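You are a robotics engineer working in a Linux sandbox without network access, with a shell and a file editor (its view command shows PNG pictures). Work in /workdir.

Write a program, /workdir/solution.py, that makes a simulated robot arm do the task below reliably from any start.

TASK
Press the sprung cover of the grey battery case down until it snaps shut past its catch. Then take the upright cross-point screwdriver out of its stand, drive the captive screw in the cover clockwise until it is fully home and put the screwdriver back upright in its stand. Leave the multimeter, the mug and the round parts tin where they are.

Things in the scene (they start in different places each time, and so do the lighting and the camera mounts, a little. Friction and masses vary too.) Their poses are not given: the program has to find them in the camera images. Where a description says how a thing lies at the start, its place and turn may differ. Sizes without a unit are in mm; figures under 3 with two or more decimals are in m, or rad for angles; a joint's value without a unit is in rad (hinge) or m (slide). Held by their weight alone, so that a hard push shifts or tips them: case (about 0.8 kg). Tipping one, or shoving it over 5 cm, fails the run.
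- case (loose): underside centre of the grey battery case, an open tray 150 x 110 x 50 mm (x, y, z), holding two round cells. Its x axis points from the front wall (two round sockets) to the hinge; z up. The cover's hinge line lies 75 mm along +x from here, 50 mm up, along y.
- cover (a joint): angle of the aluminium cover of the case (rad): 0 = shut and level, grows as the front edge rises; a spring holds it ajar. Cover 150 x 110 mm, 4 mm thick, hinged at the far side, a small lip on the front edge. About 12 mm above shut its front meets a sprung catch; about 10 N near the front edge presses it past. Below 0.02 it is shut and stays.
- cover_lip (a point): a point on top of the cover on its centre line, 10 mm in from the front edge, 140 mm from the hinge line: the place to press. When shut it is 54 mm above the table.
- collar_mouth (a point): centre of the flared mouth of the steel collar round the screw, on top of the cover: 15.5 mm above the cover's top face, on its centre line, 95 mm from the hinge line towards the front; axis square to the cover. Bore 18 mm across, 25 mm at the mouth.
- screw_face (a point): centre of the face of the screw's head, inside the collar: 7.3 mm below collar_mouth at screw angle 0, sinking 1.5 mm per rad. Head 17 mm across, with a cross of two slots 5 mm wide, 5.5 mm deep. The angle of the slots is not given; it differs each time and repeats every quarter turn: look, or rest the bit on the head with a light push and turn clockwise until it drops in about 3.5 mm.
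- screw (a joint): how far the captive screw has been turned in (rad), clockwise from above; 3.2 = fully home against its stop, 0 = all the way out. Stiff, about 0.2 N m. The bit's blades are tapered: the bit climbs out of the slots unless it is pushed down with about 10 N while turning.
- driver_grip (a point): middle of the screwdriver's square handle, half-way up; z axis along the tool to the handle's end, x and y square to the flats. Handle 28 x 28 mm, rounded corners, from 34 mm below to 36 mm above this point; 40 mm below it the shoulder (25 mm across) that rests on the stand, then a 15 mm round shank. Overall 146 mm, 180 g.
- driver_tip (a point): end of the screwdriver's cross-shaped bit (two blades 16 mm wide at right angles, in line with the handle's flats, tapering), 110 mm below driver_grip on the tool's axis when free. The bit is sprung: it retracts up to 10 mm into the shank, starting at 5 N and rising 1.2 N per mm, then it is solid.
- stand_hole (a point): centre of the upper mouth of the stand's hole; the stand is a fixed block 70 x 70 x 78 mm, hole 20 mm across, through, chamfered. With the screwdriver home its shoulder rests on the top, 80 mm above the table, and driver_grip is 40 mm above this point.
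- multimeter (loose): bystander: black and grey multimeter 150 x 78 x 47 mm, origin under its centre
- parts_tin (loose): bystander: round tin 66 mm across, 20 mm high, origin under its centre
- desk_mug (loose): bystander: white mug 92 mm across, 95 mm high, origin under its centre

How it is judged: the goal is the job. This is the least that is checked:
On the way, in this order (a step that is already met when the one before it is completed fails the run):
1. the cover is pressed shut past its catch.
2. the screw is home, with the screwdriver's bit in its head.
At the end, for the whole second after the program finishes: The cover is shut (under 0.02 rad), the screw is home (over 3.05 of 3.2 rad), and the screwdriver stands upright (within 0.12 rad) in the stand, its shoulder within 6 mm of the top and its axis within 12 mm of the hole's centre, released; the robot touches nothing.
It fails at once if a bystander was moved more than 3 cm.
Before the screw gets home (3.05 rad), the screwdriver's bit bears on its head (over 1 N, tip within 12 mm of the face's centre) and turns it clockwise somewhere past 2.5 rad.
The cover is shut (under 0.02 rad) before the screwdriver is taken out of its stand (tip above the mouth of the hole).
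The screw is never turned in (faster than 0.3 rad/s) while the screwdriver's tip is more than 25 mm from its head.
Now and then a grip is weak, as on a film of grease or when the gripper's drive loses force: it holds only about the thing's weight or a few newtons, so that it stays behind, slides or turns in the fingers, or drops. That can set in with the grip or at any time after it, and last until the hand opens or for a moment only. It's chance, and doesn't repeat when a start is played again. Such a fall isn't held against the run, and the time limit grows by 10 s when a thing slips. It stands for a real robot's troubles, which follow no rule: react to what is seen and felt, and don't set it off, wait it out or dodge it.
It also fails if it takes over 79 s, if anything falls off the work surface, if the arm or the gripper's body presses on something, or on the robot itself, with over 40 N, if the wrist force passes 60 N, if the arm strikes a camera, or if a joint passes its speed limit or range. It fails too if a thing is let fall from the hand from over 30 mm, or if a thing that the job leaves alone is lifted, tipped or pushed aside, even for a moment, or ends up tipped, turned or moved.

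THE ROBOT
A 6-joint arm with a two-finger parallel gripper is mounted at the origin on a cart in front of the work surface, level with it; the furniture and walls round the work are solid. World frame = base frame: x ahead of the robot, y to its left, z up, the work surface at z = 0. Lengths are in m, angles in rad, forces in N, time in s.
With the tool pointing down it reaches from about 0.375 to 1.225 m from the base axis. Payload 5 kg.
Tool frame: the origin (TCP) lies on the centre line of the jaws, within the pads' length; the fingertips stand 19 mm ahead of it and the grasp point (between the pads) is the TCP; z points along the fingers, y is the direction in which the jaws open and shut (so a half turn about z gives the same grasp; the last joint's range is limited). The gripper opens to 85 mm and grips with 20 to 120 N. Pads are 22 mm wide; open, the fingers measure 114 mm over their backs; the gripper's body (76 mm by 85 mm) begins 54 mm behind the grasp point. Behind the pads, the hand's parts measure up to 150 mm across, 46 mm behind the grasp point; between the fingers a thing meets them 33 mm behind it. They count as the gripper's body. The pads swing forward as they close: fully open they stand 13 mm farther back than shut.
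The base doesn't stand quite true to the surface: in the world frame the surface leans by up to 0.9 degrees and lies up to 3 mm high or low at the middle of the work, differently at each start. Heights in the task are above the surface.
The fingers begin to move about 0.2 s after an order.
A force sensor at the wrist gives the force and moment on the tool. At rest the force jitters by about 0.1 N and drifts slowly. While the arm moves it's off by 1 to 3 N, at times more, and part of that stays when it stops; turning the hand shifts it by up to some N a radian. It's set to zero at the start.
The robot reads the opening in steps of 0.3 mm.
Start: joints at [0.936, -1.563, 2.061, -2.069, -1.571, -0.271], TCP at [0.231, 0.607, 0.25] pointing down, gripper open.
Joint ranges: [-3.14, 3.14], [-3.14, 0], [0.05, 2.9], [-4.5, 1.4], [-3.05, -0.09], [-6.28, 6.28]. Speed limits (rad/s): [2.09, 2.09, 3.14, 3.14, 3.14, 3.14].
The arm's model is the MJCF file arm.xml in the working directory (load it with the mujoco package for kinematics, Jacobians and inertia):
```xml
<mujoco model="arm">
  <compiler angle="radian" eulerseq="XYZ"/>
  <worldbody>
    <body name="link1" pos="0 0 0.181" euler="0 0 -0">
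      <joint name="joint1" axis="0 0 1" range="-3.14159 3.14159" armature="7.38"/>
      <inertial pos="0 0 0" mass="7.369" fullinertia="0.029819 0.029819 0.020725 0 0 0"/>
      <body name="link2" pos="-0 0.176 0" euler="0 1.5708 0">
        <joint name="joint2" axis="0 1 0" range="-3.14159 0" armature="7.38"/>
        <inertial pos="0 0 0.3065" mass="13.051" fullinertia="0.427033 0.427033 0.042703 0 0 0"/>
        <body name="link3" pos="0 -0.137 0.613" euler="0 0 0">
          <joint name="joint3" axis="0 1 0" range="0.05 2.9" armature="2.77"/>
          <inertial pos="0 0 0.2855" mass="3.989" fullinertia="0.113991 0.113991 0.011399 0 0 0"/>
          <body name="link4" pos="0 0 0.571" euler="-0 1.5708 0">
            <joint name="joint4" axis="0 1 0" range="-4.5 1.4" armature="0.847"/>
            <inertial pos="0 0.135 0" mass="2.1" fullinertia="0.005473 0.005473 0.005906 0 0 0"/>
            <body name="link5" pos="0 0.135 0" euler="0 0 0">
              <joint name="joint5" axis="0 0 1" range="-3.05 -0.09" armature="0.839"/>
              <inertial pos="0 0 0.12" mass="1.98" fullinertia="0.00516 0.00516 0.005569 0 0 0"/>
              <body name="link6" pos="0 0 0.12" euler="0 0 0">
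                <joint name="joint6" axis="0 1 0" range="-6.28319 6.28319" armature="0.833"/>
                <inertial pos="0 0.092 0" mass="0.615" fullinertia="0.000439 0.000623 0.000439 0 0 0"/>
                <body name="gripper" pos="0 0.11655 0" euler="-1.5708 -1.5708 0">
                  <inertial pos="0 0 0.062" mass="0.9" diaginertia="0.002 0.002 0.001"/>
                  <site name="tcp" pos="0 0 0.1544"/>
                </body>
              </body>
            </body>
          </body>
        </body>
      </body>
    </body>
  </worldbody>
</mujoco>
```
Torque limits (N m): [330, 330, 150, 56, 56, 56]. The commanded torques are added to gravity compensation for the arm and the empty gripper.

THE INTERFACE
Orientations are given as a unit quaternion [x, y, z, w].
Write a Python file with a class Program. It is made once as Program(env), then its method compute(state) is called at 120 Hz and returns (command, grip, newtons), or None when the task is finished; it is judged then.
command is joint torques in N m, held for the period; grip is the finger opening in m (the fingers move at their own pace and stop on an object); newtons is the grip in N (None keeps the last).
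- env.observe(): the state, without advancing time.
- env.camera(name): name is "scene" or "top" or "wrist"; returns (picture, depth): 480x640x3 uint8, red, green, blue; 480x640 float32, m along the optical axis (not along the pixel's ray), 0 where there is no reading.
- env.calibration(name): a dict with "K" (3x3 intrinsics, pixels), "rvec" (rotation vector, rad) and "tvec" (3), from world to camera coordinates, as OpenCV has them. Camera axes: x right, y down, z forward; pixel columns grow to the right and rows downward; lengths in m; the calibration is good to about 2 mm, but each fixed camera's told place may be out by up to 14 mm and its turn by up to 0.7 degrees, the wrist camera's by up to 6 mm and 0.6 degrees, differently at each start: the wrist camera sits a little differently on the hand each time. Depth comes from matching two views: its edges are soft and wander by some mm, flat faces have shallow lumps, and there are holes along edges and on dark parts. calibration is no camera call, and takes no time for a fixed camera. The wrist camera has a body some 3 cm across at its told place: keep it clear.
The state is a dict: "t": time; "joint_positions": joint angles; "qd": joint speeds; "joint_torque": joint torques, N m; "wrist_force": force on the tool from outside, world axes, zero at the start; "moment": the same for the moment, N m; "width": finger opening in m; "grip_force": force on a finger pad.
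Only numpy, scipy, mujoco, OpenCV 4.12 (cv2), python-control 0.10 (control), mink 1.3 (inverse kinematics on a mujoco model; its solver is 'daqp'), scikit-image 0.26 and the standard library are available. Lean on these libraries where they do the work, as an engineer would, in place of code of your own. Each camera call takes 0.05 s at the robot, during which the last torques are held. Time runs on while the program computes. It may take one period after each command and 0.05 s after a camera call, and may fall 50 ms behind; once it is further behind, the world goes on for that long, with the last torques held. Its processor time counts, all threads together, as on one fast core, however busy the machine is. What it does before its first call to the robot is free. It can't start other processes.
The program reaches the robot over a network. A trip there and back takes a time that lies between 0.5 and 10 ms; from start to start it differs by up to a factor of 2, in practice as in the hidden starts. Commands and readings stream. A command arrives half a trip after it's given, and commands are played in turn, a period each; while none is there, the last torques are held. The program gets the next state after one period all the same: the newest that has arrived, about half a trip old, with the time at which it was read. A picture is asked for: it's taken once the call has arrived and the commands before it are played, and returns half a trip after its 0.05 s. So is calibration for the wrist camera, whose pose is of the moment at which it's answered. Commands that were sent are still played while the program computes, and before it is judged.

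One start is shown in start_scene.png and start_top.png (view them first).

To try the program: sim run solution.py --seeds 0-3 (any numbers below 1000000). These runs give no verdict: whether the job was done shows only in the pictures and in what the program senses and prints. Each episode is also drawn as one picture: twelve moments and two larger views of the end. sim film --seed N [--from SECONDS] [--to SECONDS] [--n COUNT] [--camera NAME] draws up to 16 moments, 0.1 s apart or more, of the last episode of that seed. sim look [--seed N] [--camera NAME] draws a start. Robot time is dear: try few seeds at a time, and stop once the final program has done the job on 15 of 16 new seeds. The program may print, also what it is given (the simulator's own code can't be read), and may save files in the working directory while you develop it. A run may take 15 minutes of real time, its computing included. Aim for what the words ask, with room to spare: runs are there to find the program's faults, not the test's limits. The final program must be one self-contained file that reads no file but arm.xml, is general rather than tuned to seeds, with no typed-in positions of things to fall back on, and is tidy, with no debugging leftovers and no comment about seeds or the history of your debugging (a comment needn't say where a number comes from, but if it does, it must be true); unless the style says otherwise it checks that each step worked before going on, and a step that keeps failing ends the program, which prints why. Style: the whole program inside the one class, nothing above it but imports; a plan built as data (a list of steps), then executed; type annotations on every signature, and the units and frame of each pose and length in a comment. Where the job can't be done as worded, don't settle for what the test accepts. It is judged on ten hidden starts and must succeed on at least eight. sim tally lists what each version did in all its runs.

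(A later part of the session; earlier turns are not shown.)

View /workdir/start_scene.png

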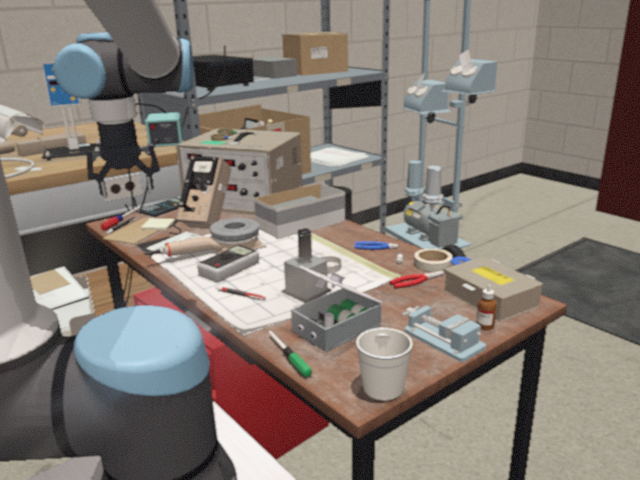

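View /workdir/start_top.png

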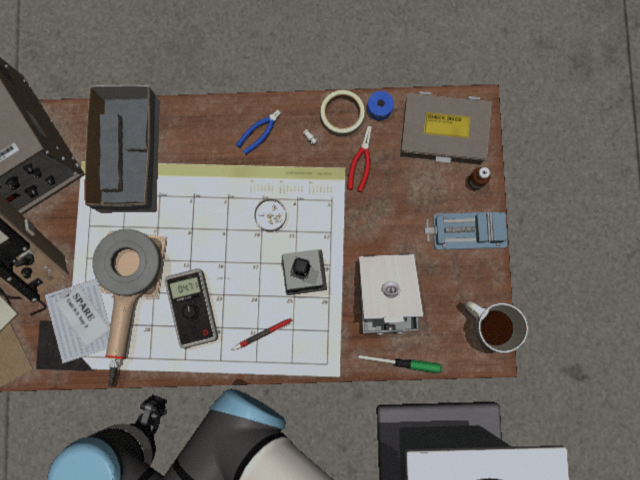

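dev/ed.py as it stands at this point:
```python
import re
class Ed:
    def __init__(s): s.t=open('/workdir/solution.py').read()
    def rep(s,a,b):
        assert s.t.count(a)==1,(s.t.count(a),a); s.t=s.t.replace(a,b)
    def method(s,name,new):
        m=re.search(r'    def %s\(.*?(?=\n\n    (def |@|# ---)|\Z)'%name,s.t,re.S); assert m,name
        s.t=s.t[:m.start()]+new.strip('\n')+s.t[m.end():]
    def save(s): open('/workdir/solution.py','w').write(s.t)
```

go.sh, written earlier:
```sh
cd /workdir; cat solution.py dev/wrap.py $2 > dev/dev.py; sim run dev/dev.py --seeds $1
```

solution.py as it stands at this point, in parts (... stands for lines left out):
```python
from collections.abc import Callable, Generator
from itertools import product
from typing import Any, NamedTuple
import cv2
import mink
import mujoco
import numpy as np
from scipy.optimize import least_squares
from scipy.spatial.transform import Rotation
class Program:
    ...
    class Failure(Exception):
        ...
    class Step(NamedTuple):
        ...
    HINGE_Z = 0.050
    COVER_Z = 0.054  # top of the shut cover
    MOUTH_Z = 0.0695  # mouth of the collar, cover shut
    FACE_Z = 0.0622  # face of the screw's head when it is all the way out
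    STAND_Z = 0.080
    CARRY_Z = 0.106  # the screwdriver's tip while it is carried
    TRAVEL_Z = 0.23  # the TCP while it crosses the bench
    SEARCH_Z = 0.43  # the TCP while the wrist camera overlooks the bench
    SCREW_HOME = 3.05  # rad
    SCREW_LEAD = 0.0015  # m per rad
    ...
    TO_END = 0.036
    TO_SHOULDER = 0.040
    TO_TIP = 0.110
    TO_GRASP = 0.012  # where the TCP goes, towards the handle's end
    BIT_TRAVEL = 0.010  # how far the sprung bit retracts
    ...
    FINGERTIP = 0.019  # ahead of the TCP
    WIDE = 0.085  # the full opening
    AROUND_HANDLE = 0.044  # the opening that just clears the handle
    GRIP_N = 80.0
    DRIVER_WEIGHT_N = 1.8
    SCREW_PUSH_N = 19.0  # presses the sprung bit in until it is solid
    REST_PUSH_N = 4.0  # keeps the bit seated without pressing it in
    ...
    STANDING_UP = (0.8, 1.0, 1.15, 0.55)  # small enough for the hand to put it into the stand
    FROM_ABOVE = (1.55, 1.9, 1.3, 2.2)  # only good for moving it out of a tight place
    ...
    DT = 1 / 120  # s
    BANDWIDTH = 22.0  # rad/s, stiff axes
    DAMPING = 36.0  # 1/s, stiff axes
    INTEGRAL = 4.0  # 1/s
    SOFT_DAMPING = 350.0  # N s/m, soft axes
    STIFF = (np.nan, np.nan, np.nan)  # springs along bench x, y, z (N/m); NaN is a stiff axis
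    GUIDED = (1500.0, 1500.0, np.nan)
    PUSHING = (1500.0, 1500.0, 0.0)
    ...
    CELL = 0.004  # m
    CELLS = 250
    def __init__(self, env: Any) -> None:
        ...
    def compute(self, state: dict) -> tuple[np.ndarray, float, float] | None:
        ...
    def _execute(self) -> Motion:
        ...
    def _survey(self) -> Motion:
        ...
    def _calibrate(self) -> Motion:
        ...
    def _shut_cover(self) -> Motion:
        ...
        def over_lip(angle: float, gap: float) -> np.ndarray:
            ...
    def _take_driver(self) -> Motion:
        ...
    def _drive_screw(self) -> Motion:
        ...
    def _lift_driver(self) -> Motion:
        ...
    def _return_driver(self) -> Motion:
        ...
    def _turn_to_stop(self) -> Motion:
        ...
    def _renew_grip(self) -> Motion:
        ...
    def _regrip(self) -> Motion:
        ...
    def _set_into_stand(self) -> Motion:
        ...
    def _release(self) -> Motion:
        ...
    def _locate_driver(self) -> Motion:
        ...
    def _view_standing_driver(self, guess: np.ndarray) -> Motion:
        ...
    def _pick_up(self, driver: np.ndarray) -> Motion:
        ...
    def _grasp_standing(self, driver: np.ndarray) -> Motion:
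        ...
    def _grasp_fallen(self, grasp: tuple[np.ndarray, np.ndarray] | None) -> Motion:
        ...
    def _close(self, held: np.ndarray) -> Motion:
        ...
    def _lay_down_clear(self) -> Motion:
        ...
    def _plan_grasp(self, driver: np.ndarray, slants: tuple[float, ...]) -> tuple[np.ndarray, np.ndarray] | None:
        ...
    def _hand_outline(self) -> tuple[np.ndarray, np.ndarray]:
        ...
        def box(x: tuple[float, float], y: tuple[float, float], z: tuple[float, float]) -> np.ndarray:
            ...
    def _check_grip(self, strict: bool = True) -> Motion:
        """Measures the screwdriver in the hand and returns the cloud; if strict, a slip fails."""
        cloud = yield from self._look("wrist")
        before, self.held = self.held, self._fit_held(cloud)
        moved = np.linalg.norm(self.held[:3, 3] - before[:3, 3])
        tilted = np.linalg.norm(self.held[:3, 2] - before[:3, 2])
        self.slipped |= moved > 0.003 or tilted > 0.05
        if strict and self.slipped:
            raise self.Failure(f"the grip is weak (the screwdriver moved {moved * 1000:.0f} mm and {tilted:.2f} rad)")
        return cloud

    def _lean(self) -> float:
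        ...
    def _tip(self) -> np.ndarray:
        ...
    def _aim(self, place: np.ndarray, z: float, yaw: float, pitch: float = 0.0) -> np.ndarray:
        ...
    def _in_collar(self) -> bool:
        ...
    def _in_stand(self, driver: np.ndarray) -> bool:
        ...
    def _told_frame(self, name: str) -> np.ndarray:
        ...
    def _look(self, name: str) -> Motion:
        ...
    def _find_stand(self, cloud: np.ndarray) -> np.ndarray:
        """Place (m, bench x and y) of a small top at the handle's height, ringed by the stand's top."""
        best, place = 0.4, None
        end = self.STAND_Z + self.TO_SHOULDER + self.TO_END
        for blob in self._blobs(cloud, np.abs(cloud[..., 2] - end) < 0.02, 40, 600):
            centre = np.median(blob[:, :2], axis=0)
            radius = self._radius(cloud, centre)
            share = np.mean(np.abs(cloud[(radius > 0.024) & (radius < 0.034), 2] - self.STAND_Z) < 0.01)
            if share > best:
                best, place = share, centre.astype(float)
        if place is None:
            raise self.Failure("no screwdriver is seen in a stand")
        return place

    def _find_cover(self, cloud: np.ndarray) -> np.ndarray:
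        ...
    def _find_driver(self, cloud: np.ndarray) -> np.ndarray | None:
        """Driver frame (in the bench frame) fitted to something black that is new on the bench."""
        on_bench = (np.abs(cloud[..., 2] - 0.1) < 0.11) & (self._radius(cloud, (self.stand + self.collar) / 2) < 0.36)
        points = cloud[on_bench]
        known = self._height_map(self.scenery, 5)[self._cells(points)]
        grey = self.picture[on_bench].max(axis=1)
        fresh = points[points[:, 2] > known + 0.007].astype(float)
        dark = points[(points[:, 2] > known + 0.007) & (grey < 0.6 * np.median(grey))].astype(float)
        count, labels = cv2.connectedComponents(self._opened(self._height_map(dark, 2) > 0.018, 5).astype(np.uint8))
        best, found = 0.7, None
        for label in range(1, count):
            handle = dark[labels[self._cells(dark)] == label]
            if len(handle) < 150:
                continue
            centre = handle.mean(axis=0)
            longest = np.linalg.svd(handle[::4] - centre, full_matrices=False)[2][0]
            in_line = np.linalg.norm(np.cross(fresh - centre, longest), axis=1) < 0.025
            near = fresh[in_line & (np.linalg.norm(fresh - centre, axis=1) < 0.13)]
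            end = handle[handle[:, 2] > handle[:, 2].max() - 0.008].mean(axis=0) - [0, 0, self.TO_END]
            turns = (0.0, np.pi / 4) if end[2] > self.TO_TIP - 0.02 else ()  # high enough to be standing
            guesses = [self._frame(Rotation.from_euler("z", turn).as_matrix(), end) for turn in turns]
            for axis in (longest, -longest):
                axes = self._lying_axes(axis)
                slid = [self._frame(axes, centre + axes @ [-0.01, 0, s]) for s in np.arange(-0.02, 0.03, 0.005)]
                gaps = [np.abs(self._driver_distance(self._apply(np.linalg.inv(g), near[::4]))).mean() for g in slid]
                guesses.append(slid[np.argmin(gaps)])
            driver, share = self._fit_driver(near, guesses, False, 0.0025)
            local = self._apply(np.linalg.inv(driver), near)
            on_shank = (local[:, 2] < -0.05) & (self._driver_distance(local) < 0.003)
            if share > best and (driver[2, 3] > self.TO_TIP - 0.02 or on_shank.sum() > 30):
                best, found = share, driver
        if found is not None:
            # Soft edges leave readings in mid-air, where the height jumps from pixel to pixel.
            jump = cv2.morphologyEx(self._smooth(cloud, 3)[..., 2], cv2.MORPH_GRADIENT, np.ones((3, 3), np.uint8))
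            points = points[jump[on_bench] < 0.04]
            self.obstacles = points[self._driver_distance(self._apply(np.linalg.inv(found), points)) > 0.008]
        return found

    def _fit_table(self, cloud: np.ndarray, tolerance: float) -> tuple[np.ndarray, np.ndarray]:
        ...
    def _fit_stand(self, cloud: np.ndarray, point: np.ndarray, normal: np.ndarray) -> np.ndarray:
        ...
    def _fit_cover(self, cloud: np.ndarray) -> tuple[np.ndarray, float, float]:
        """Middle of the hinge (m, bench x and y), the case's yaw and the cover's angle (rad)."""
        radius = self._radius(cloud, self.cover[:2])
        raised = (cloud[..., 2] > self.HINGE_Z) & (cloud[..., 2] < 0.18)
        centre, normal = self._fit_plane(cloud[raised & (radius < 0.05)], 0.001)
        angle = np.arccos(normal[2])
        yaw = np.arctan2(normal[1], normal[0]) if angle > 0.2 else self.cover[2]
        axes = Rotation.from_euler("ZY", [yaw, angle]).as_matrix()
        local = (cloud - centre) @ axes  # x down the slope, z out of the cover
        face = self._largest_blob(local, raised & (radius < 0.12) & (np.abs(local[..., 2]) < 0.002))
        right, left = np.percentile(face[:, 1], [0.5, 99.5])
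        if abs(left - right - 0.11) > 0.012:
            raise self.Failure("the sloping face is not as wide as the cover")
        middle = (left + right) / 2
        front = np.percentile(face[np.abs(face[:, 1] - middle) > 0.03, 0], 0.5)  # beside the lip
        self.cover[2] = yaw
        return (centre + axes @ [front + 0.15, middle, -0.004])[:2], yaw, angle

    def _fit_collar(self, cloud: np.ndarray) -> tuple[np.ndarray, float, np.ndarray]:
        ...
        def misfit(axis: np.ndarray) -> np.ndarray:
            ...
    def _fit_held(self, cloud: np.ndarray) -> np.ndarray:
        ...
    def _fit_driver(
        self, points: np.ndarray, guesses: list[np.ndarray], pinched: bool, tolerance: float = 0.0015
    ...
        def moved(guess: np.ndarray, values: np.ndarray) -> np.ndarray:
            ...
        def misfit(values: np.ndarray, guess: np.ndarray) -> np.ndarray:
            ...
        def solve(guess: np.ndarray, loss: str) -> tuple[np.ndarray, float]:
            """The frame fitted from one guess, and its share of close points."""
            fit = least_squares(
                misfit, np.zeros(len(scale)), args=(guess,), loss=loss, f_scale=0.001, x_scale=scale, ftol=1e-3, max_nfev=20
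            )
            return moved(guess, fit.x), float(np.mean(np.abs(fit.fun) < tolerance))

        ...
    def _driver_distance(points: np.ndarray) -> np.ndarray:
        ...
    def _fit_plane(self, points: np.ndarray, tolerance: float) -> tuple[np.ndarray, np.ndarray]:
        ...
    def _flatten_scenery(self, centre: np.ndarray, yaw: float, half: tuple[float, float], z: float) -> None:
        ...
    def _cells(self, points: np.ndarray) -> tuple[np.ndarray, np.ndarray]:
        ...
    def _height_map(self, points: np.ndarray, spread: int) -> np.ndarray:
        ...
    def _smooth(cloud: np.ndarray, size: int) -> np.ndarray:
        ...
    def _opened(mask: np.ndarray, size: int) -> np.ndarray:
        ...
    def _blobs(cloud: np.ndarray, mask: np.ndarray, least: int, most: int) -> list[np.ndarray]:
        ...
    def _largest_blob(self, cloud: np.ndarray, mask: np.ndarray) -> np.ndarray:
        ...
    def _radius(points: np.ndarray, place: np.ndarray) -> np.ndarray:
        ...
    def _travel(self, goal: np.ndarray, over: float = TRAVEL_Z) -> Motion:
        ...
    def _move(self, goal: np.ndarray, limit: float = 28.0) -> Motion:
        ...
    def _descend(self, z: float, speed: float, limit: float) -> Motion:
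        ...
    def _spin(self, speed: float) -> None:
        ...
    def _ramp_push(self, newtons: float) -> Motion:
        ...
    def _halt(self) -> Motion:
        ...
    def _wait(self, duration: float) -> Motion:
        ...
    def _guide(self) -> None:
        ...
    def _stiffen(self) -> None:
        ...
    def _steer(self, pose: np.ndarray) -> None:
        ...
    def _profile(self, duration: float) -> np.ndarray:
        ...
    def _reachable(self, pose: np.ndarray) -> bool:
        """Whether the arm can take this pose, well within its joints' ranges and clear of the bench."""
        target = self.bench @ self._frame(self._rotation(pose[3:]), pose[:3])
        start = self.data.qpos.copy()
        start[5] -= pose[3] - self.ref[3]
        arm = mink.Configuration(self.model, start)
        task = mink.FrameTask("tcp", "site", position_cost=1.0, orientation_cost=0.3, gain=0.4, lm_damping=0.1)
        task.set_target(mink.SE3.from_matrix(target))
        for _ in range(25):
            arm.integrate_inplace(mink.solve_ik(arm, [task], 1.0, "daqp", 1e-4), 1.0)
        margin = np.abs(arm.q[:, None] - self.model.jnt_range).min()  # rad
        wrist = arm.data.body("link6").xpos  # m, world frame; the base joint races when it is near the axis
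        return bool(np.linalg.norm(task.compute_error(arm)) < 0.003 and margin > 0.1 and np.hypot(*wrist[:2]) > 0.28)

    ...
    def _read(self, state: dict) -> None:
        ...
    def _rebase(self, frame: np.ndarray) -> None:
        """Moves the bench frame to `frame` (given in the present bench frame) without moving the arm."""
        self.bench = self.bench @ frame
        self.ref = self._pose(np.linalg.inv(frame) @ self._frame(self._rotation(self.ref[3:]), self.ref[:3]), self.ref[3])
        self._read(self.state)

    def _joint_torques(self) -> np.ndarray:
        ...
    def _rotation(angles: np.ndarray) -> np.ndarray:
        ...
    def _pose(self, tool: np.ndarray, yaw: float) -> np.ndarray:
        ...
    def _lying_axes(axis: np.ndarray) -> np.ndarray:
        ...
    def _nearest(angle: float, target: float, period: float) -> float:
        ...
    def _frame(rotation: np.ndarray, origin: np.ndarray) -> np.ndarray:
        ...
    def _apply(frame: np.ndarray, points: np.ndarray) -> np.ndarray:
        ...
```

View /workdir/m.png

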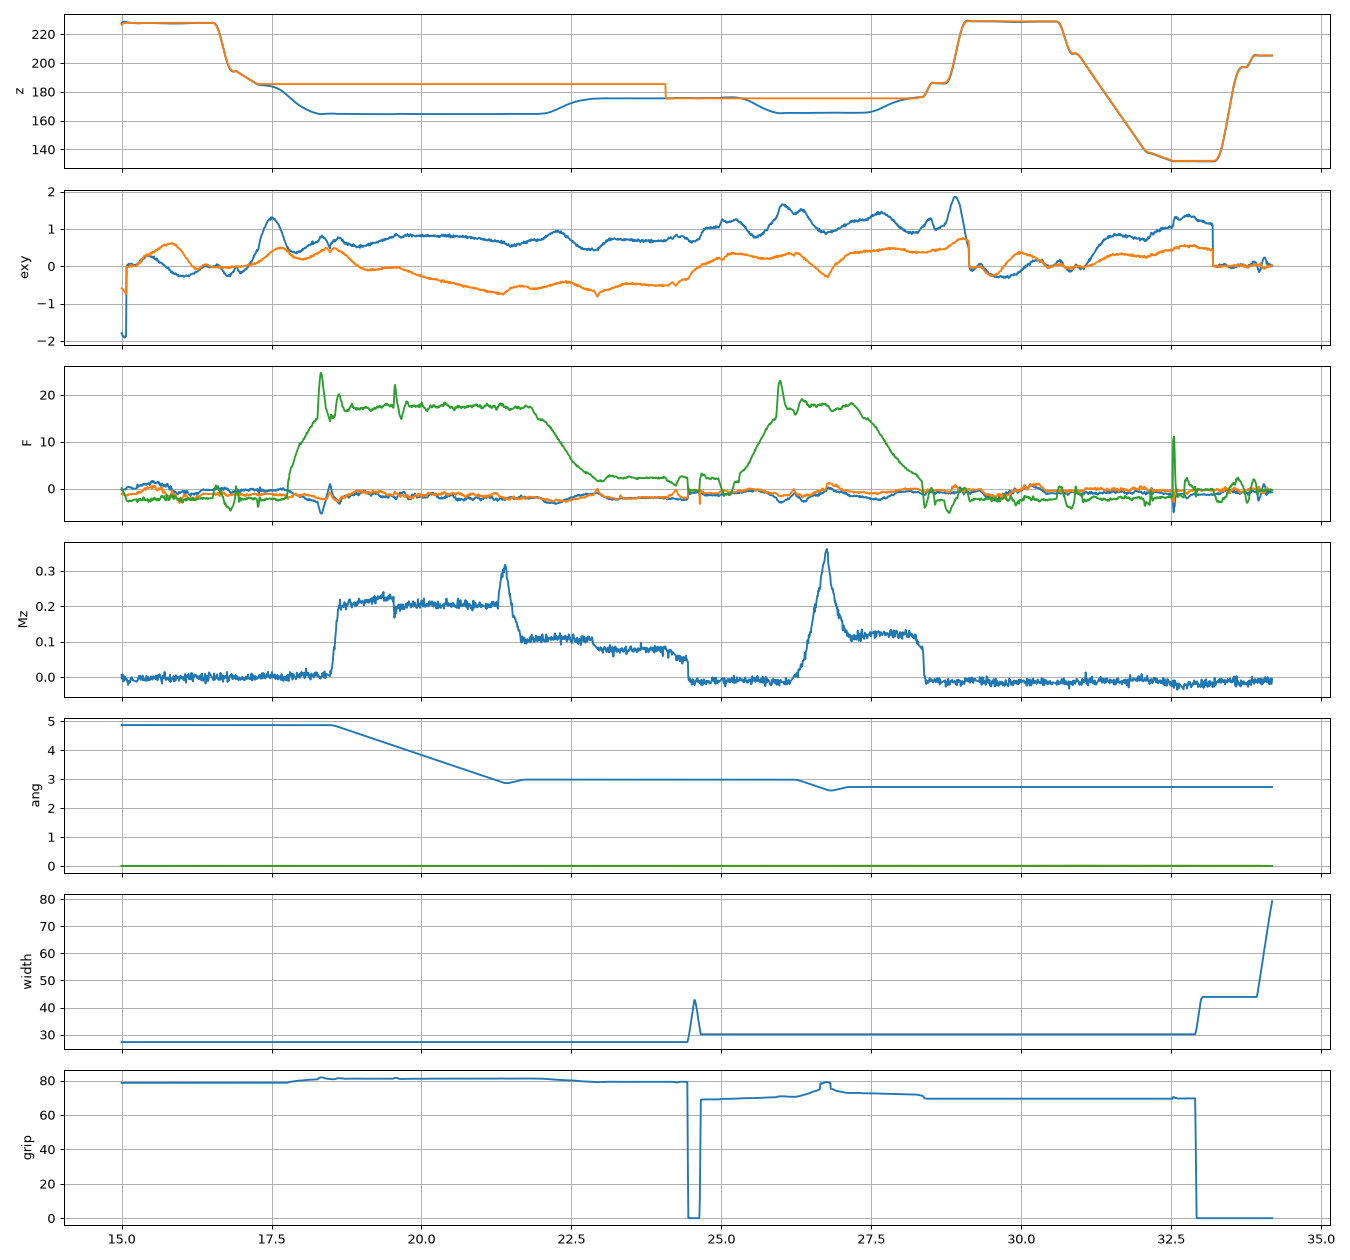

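```bash
cd /workdir; cat > dev/e10.py <<'E'
from ed import Ed
e=Ed()
e.rep("well within its joints' ranges and clear of the bench.","well within its joints' ranges and away from its base's axis.")
e.rep("""        self.ref = self._pose(np.linalg.inv(frame) @ self._frame(self._rotation(self.ref[3:]), self.ref[:3]), self.ref[3])
""","""        commanded = self._frame(self._rotation(self.ref[3:]), self.ref[:3])
        self.ref = self._pose(np.linalg.inv(frame) @ commanded, self.ref[3])
""")
e.rep("""            fit = least_squares(
                misfit, np.zeros(len(scale)), args=(guess,), loss=loss, f_scale=0.001, x_scale=scale, ftol=1e-3, max_nfev=20
            )
""","""            options = {"loss": loss, "f_scale": 0.001, "x_scale": scale, "ftol": 1e-3, "max_nfev": 20}
            fit = least_squares(misfit, np.zeros(len(scale)), args=(guess,), **options)
""")
e.rep("        moved = np.linalg.norm(self.held[:3, 3] - before[:3, 3])\n        tilted = np.linalg.norm(self.held[:3, 2] - before[:3, 2])\n","        moved = np.linalg.norm(self.held[:3, 3] - before[:3, 3])  # m, tool frame\n        tilted = np.linalg.norm(self.held[:3, 2] - before[:3, 2])  # rad\n")
e.rep("""        on_bench = (np""","""        # Points (m, bench frame) within reach of a fall; of those, the new ones; of those, the black ones.
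        on_bench = (np""")
e.rep("""            end = handle[handle[:, 2] > handle[:, 2].max() - 0.008].mean(axis=0) - [0, 0, self.TO_END]
            turns = (0.0, np.pi / 4) if end[2] > self.TO_TIP - 0.02 else ()  # high enough to be standing
            guesses = [self._frame(Rotation.from_euler("z", turn).as_matrix(), end) for turn in turns]
""","""            # Guessed frames (m, bench frame): standing if it is high enough, and lying either way round.
            middle = handle[handle[:, 2] > handle[:, 2].max() - 0.008].mean(axis=0) - [0, 0, self.TO_END]
            turns = (0.0, np.pi / 4) if middle[2] > self.TO_TIP - 0.02 else ()
            guesses = [self._frame(Rotation.from_euler("z", turn).as_matrix(), middle) for turn in turns]
""")
e.rep("        end = self.STAND_Z + self.TO_SHOULDER + self.TO_END\n","        end = self.STAND_Z + self.TO_SHOULDER + self.TO_END  # m, bench z\n")
e.rep("# x down the slope, z out of the cover","# m; x down the slope, z out of the cover")
e.save()
E
python dev/e10.py; awk 'length>120{print FNR": "length}' solution.py; python - <<'E'
import ast
t=ast.parse(open('/workdir/solution.py').read())
print([type(n).__name__ for n in t.body])
for n in ast.walk(t):
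    if isinstance(n,ast.Lambda): print('lambda')
    if isinstance(n,ast.FunctionDef) and (n.returns is None or any(a.annotation is None and a.arg!='self' for a in n.args.args)): print(n.name)
E
sim run solution.py --seeds 100-103 | grep -v "done: [fcstdl]"; sim run solution.py --seeds 104-107 | grep -v "done: [fcstdl]"
```

```text
['ImportFrom', 'ImportFrom', 'ImportFrom', 'Import', 'Import', 'Import', 'Import', 'ImportFrom', 'ImportFrom', 'ClassDef']
seed 100: ran (30.09 s)
  peaks (forces smoothed over 0.04 s; joint_speed as a share of its limit): {'wrist_N': 22.94, 'joint_speed': 0.72}
  printed:
             the screw stopped at 0.30 N m, reckoned 3.63 rad in
     28.7 s  done: put the screwdriver back
seed 101: ran (30.97 s)
  peaks (forces smoothed over 0.04 s; joint_speed as a share of its limit): {'wrist_N': 23.72, 'joint_speed': 0.72}
  printed:
             the screw stopped at 0.31 N m, reckoned 3.52 rad in
     29.6 s  done: put the screwdriver back
seed 102: ran (30.02 s)
  peaks (forces smoothed over 0.04 s; joint_speed as a share of its limit): {'wrist_N': 22.31, 'joint_speed': 0.72}
  printed:
             the screw stopped at 0.30 N m, reckoned 3.46 rad in
     28.7 s  done: put the screwdriver back
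seed 103: ran (31.73 s)
  peaks (forces smoothed over 0.04 s; joint_speed as a share of its limit): {'wrist_N': 22.73, 'joint_speed': 0.72}
  printed:
             the screw stopped at 0.30 N m, reckoned 3.50 rad in
     30.4 s  done: put the screwdriver back
seed 100 drawn, picture: /workdir/pics/film_34_100.png
seed 101 drawn, picture: /workdir/pics/film_34_101.png
seed 102 drawn, picture: /workdir/pics/film_34_102.png
seed 103 drawn, picture: /workdir/pics/film_34_103.png
4 run
seed 104: ran (35.48 s)
  peaks (forces smoothed over 0.04 s; joint_speed as a share of its limit): {'wrist_N': 22.63, 'joint_speed': 0.72}
  printed:
     14.2 s  could not take the screwdriver: the grip is weak
             the screw stopped at 0.30 N m, reckoned 3.53 rad in
     34.1 s  done: put the screwdriver back
seed 105: ran (32.14 s)
  peaks (forces smoothed over 0.04 s; joint_speed as a share of its limit): {'wrist_N': 22.81, 'joint_speed': 0.72}
  printed:
             the screw stopped at 0.29 N m, reckoned 3.74 rad in
     30.8 s  done: put the screwdriver back
seed 106: ran (29.77 s)
  peaks (forces smoothed over 0.04 s; joint_speed as a share of its limit): {'wrist_N': 22.86, 'joint_speed': 0.72}
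  printed:
             the screw stopped at 0.30 N m, reckoned 3.68 rad in
     28.4 s  done: put the screwdriver back
seed 107: ran (38.44 s)
  peaks (forces smoothed over 0.04 s; joint_speed as a share of its limit): {'wrist_N': 22.01, 'joint_speed': 0.72}
  printed:
     13.3 s  could not take the screwdriver: the grip is weak
     16.8 s  could not take the screwdriver: the grip is weak
             the screw stopped at 0.30 N m, reckoned 3.66 rad in
     37.1 s  done: put the screwdriver back
seed 104 drawn, picture: /workdir/pics/film_38_104.png
seed 105 drawn, picture: /workdir/pics/film_38_105.png
seed 106 drawn, picture: /workdir/pics/film_38_106.png
seed 107 drawn, picture: /workdir/pics/film_38_107.png
4 run
```

```bash
cd /workdir; sim run solution.py --seeds 108-111 | grep -v "done: [fcstdl]"; sim run solution.py --seeds 112-115 | grep -v "done: [fcstdl]"
```

```text
seed 108: ran (38.93 s, 0.07 s of it while the program computed)
  peaks (forces smoothed over 0.04 s; joint_speed as a share of its limit): {'wrist_N': 22.82, 'joint_speed': 0.72}
  printed:
     14.2 s  could not take the screwdriver: the grip is weak
     17.6 s  could not take the screwdriver: the grip is weak
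             the screw stopped at 0.31 N m, reckoned 3.53 rad in
     37.6 s  done: put the screwdriver back
seed 109: ran (32.55 s, 0.06 s of it while the program computed)
  peaks (forces smoothed over 0.04 s; joint_speed as a share of its limit): {'wrist_N': 23.25, 'joint_speed': 0.72}
  printed:
             the screw stopped at 0.30 N m, reckoned 3.69 rad in
     31.2 s  done: put the screwdriver back
seed 110: ran (35.83 s)
  peaks (forces smoothed over 0.04 s; joint_speed as a share of its limit): {'wrist_N': 23.05, 'joint_speed': 0.72}
  printed:
     18.6 s  could not drive the screw home: the grip is weak (the screwdriver moved 6 mm and 0.00 rad)
             the screw stopped at 0.31 N m, reckoned 3.63 rad in
     34.5 s  done: put the screwdriver back
seed 111: ran (31.36 s)
  peaks (forces smoothed over 0.04 s; joint_speed as a share of its limit): {'wrist_N': 23.1, 'joint_speed': 0.72}
  printed:
             the screw stopped at 0.29 N m, reckoned 3.54 rad in
     30.0 s  done: put the screwdriver back
seed 108 drawn, picture: /workdir/pics/film_42_108.png
seed 109 drawn, picture: /workdir/pics/film_42_109.png
seed 110 drawn, picture: /workdir/pics/film_42_110.png
seed 111 drawn, picture: /workdir/pics/film_42_111.png
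4 run
seed 112: ran (31.02 s)
  peaks (forces smoothed over 0.04 s; joint_speed as a share of its limit): {'wrist_N': 22.64, 'joint_speed': 0.72}
  printed:
             the screw stopped at 0.31 N m, reckoned 3.70 rad in
     29.7 s  done: put the screwdriver back
seed 113: ran (31.34 s)
  peaks (forces smoothed over 0.04 s; joint_speed as a share of its limit): {'wrist_N': 22.78, 'joint_speed': 0.72}
  printed:
             the screw stopped at 0.31 N m, reckoned 3.72 rad in
     30.0 s  done: put the screwdriver back
seed 114: ran (33.92 s)
  peaks (forces smoothed over 0.04 s; joint_speed as a share of its limit): {'wrist_N': 22.24, 'joint_speed': 0.72}
  printed:
     13.6 s  could not take the screwdriver: the grip is weak
             the screw stopped at 0.30 N m, reckoned 3.86 rad in
     32.6 s  done: put the screwdriver back
seed 115: ran (30.08 s)
  peaks (forces smoothed over 0.04 s; joint_speed as a share of its limit): {'wrist_N': 22.82, 'joint_speed': 0.72}
  printed:
             the screw stopped at 0.29 N m, reckoned 3.55 rad in
     28.7 s  done: put the screwdriver back
seed 112 drawn, picture: /workdir/pics/film_46_112.png
seed 113 drawn, picture: /workdir/pics/film_46_113.png
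seed 114 drawn, picture: /workdir/pics/film_46_114.png
seed 115 drawn, picture: /workdir/pics/film_46_115.png
4 run
```

```bash
cd /workdir; python - <<'E'
import cv2,glob,numpy as np
F=sorted(glob.glob('pics/film_*_1[01][0-9].png'),key=lambda f:f[-7:])
T=[cv2.putText(cv2.resize(cv2.imread(f)[675:],(800,300),interpolation=cv2.INTER_AREA),f[-7:-4],(330,290),0,.9,(0,255,255),2) for f in F]
for k in (0,1): cv2.imwrite(f'end{k}.png',np.vstack([np.hstack(T[8*k+i:8*k+i+2]) for i in range(0,8,2)]))
E
sh dev/go.sh 107-108 | grep -v "collar \[\|fit "
```

View /workdir/end0.png

View /workdir/end1.png

```text
seed 107: ran (31.38 s, 0.06 s of it while the program computed)
  peaks (forces smoothed over 0.04 s; joint_speed as a share of its limit): {'wrist_N': 22.01, 'joint_speed': 0.72}
  printed:
    /workdir/data/run023.pk
      0.1 s  done: find the case and the stand
      4.5 s  done: calibrate the wrist's sensors
     10.7 s  done: shut the cover
     14.1 s  done: take the screwdriver
             the screw stopped at 0.31 N m, reckoned 3.68 rad in
     24.3 s  done: drive the screw home
     25.3 s  done: lift the bit out
     30.0 s  done: put the screwdriver back
seed 108: ran (32.0 s, 0.11 s of it while the program computed)
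  peaks (forces smoothed over 0.04 s; joint_speed as a share of its limit): {'wrist_N': 23.17, 'joint_speed': 0.72}
  printed:
    /workdir/data/run022.pk
      0.1 s  done: find the case and the stand
      4.7 s  done: calibrate the wrist's sensors
     11.1 s  done: shut the cover
     14.9 s  done: take the screwdriver
             the screw stopped at 0.31 N m, reckoned 3.53 rad in
     24.6 s  done: drive the screw home
     25.5 s  done: lift the bit out
     30.6 s  done: put the screwdriver back
seed 107 drawn, picture: /workdir/pics/film_48_107.png
seed 108 drawn, picture: /workdir/pics/film_48_108.png
2 run
```

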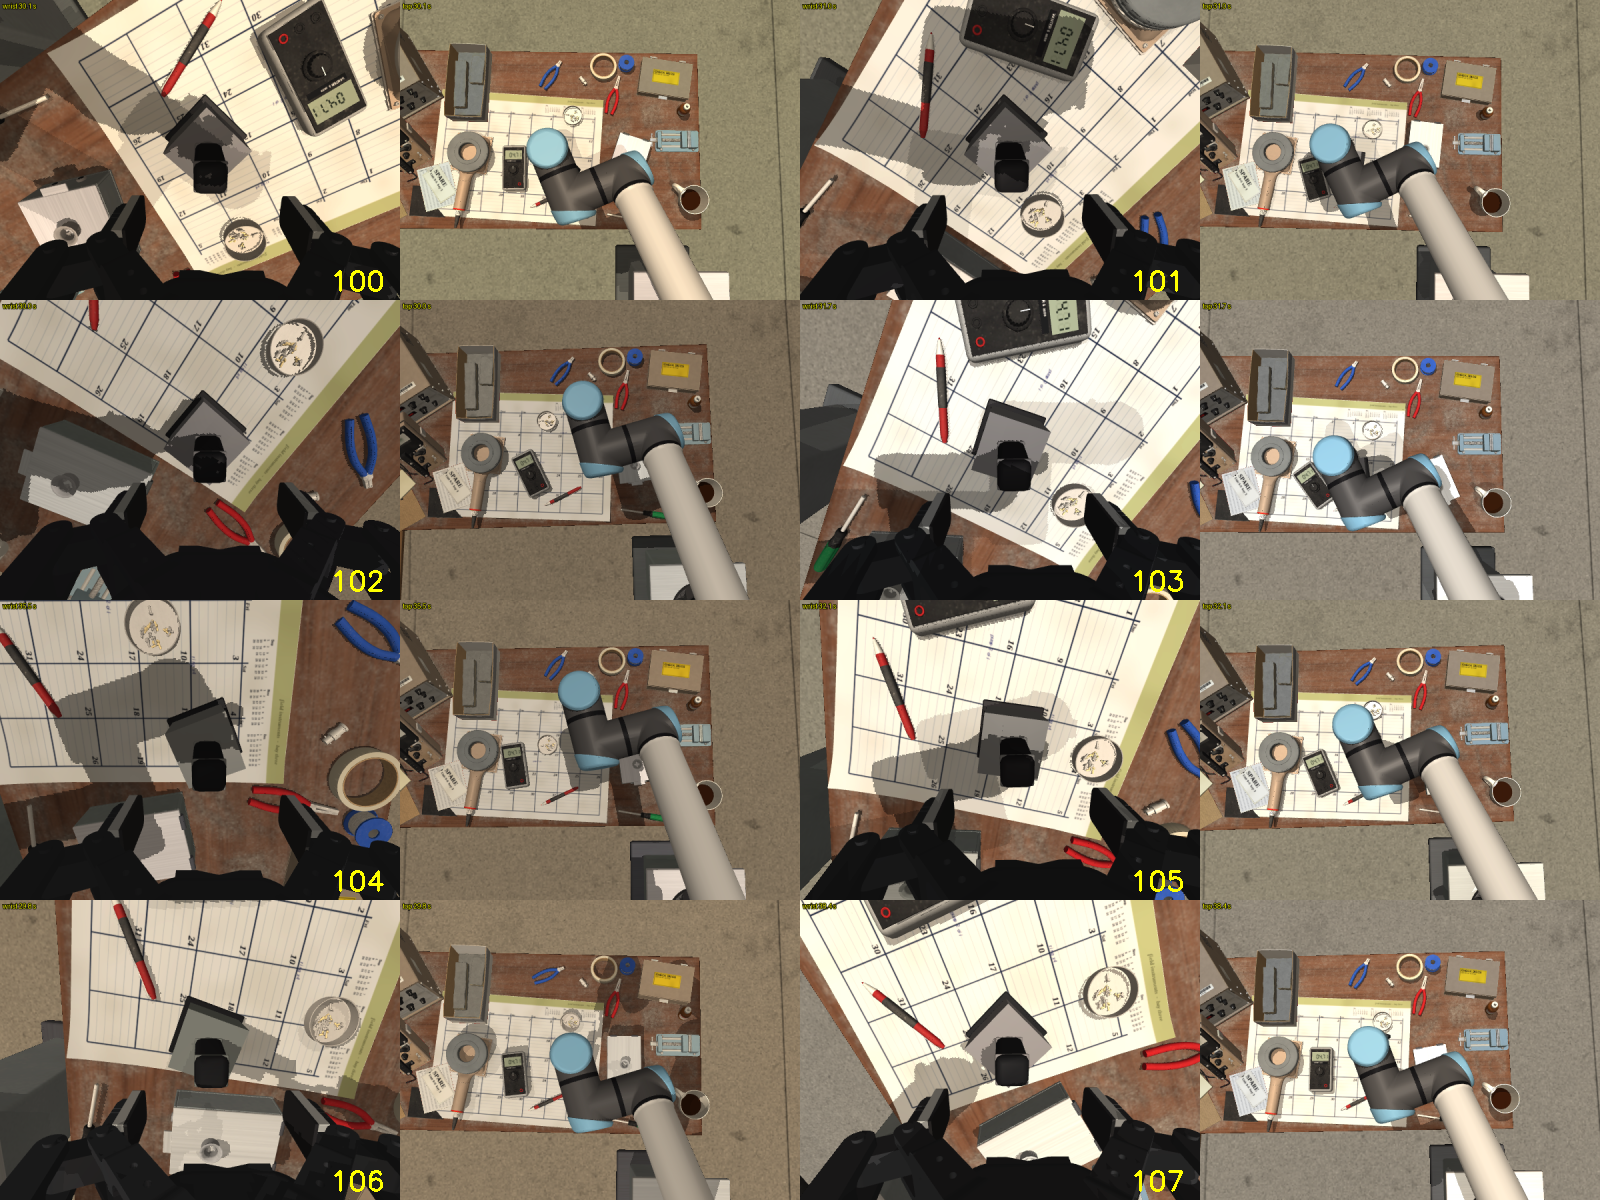

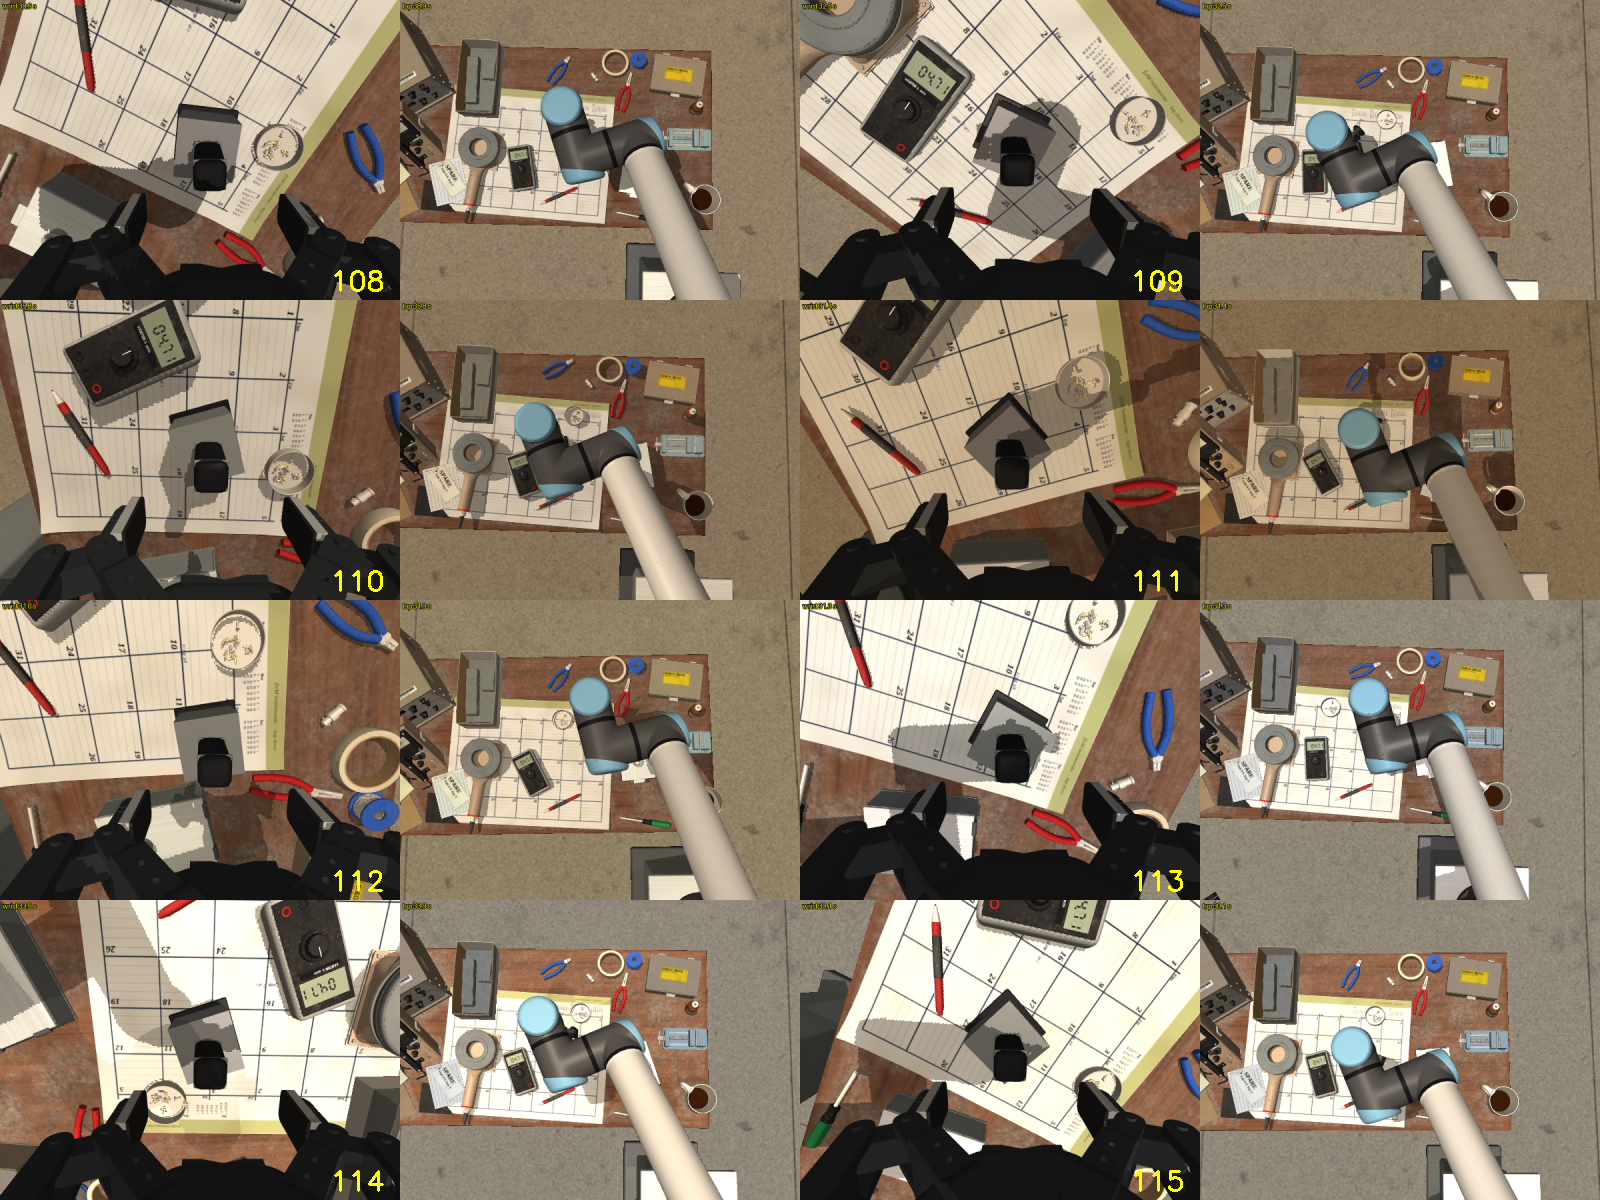

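```bash
cd /workdir; sim tally | tail -25; rm -rf data m.png m2.png end0.png end1.png __pycache__; ls; wc -l solution.py
```

```text
versions 1-2: 8 runs
version 3, dev/dev.py: 1 runs, on seeds 0; peak wrist force 19 N, highest fall 0 mm, largest shift of a thing to be left alone 0 mm
version 4, dev/dev.py: 2 runs, on seeds 0-1; peak wrist force 56 N, highest fall 27 mm, largest shift of a thing to be left alone 21 mm
version 5, dev/dev.py: 4 runs, on seeds 1-4; peak wrist force 24 N, highest fall 0 mm, largest shift of a thing to be left alone 0 mm
version 6, dev/dev.py: 2 runs, on seeds 5-6; peak wrist force 24 N, highest fall 0 mm, largest shift of a thing to be left alone 0 mm
version 7, dev/dev.py: 3 runs, on seeds 7-9; peak wrist force 24 N, highest fall 573 mm, largest shift of a thing to be left alone 105 mm
version 8, dev/dev.py: 2 runs, on seeds 10-11; peak wrist force 24 N, highest fall 83 mm, largest shift of a thing to be left alone 0 mm
version 9, dev/dev.py: 2 runs, on seeds 12-13; peak wrist force 24 N, highest fall 80 mm, largest shift of a thing to be left alone 0 mm
version 10, dev/dev.py: 2 runs, on seeds 14-15; peak wrist force 24 N, highest fall 76 mm, largest shift of a thing to be left alone 0 mm
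version 11, dev/dev.py: 2 runs, on seeds 16-17; peak wrist force 23 N, highest fall 0 mm, largest shift of a thing to be left alone 0 mm
version 12, dev/dev.py: 2 runs, on seeds 18-19; peak wrist force 23 N, highest fall 0 mm, largest shift of a thing to be left alone 0 mm
version 13, solution.py as it stands: 16 runs, on seeds 100-115; peak wrist force 24 N, highest fall 1 mm, largest shift of a thing to be left alone 0 mm
version 14, dev/dev.py: 2 runs, on seeds 107-108; peak wrist force 23 N, highest fall 0 mm, largest shift of a thing to be left alone 0 mm
arm.xml
dev
pics
solution.py
start_scene.png
start_top.png
1057 solution.py
```

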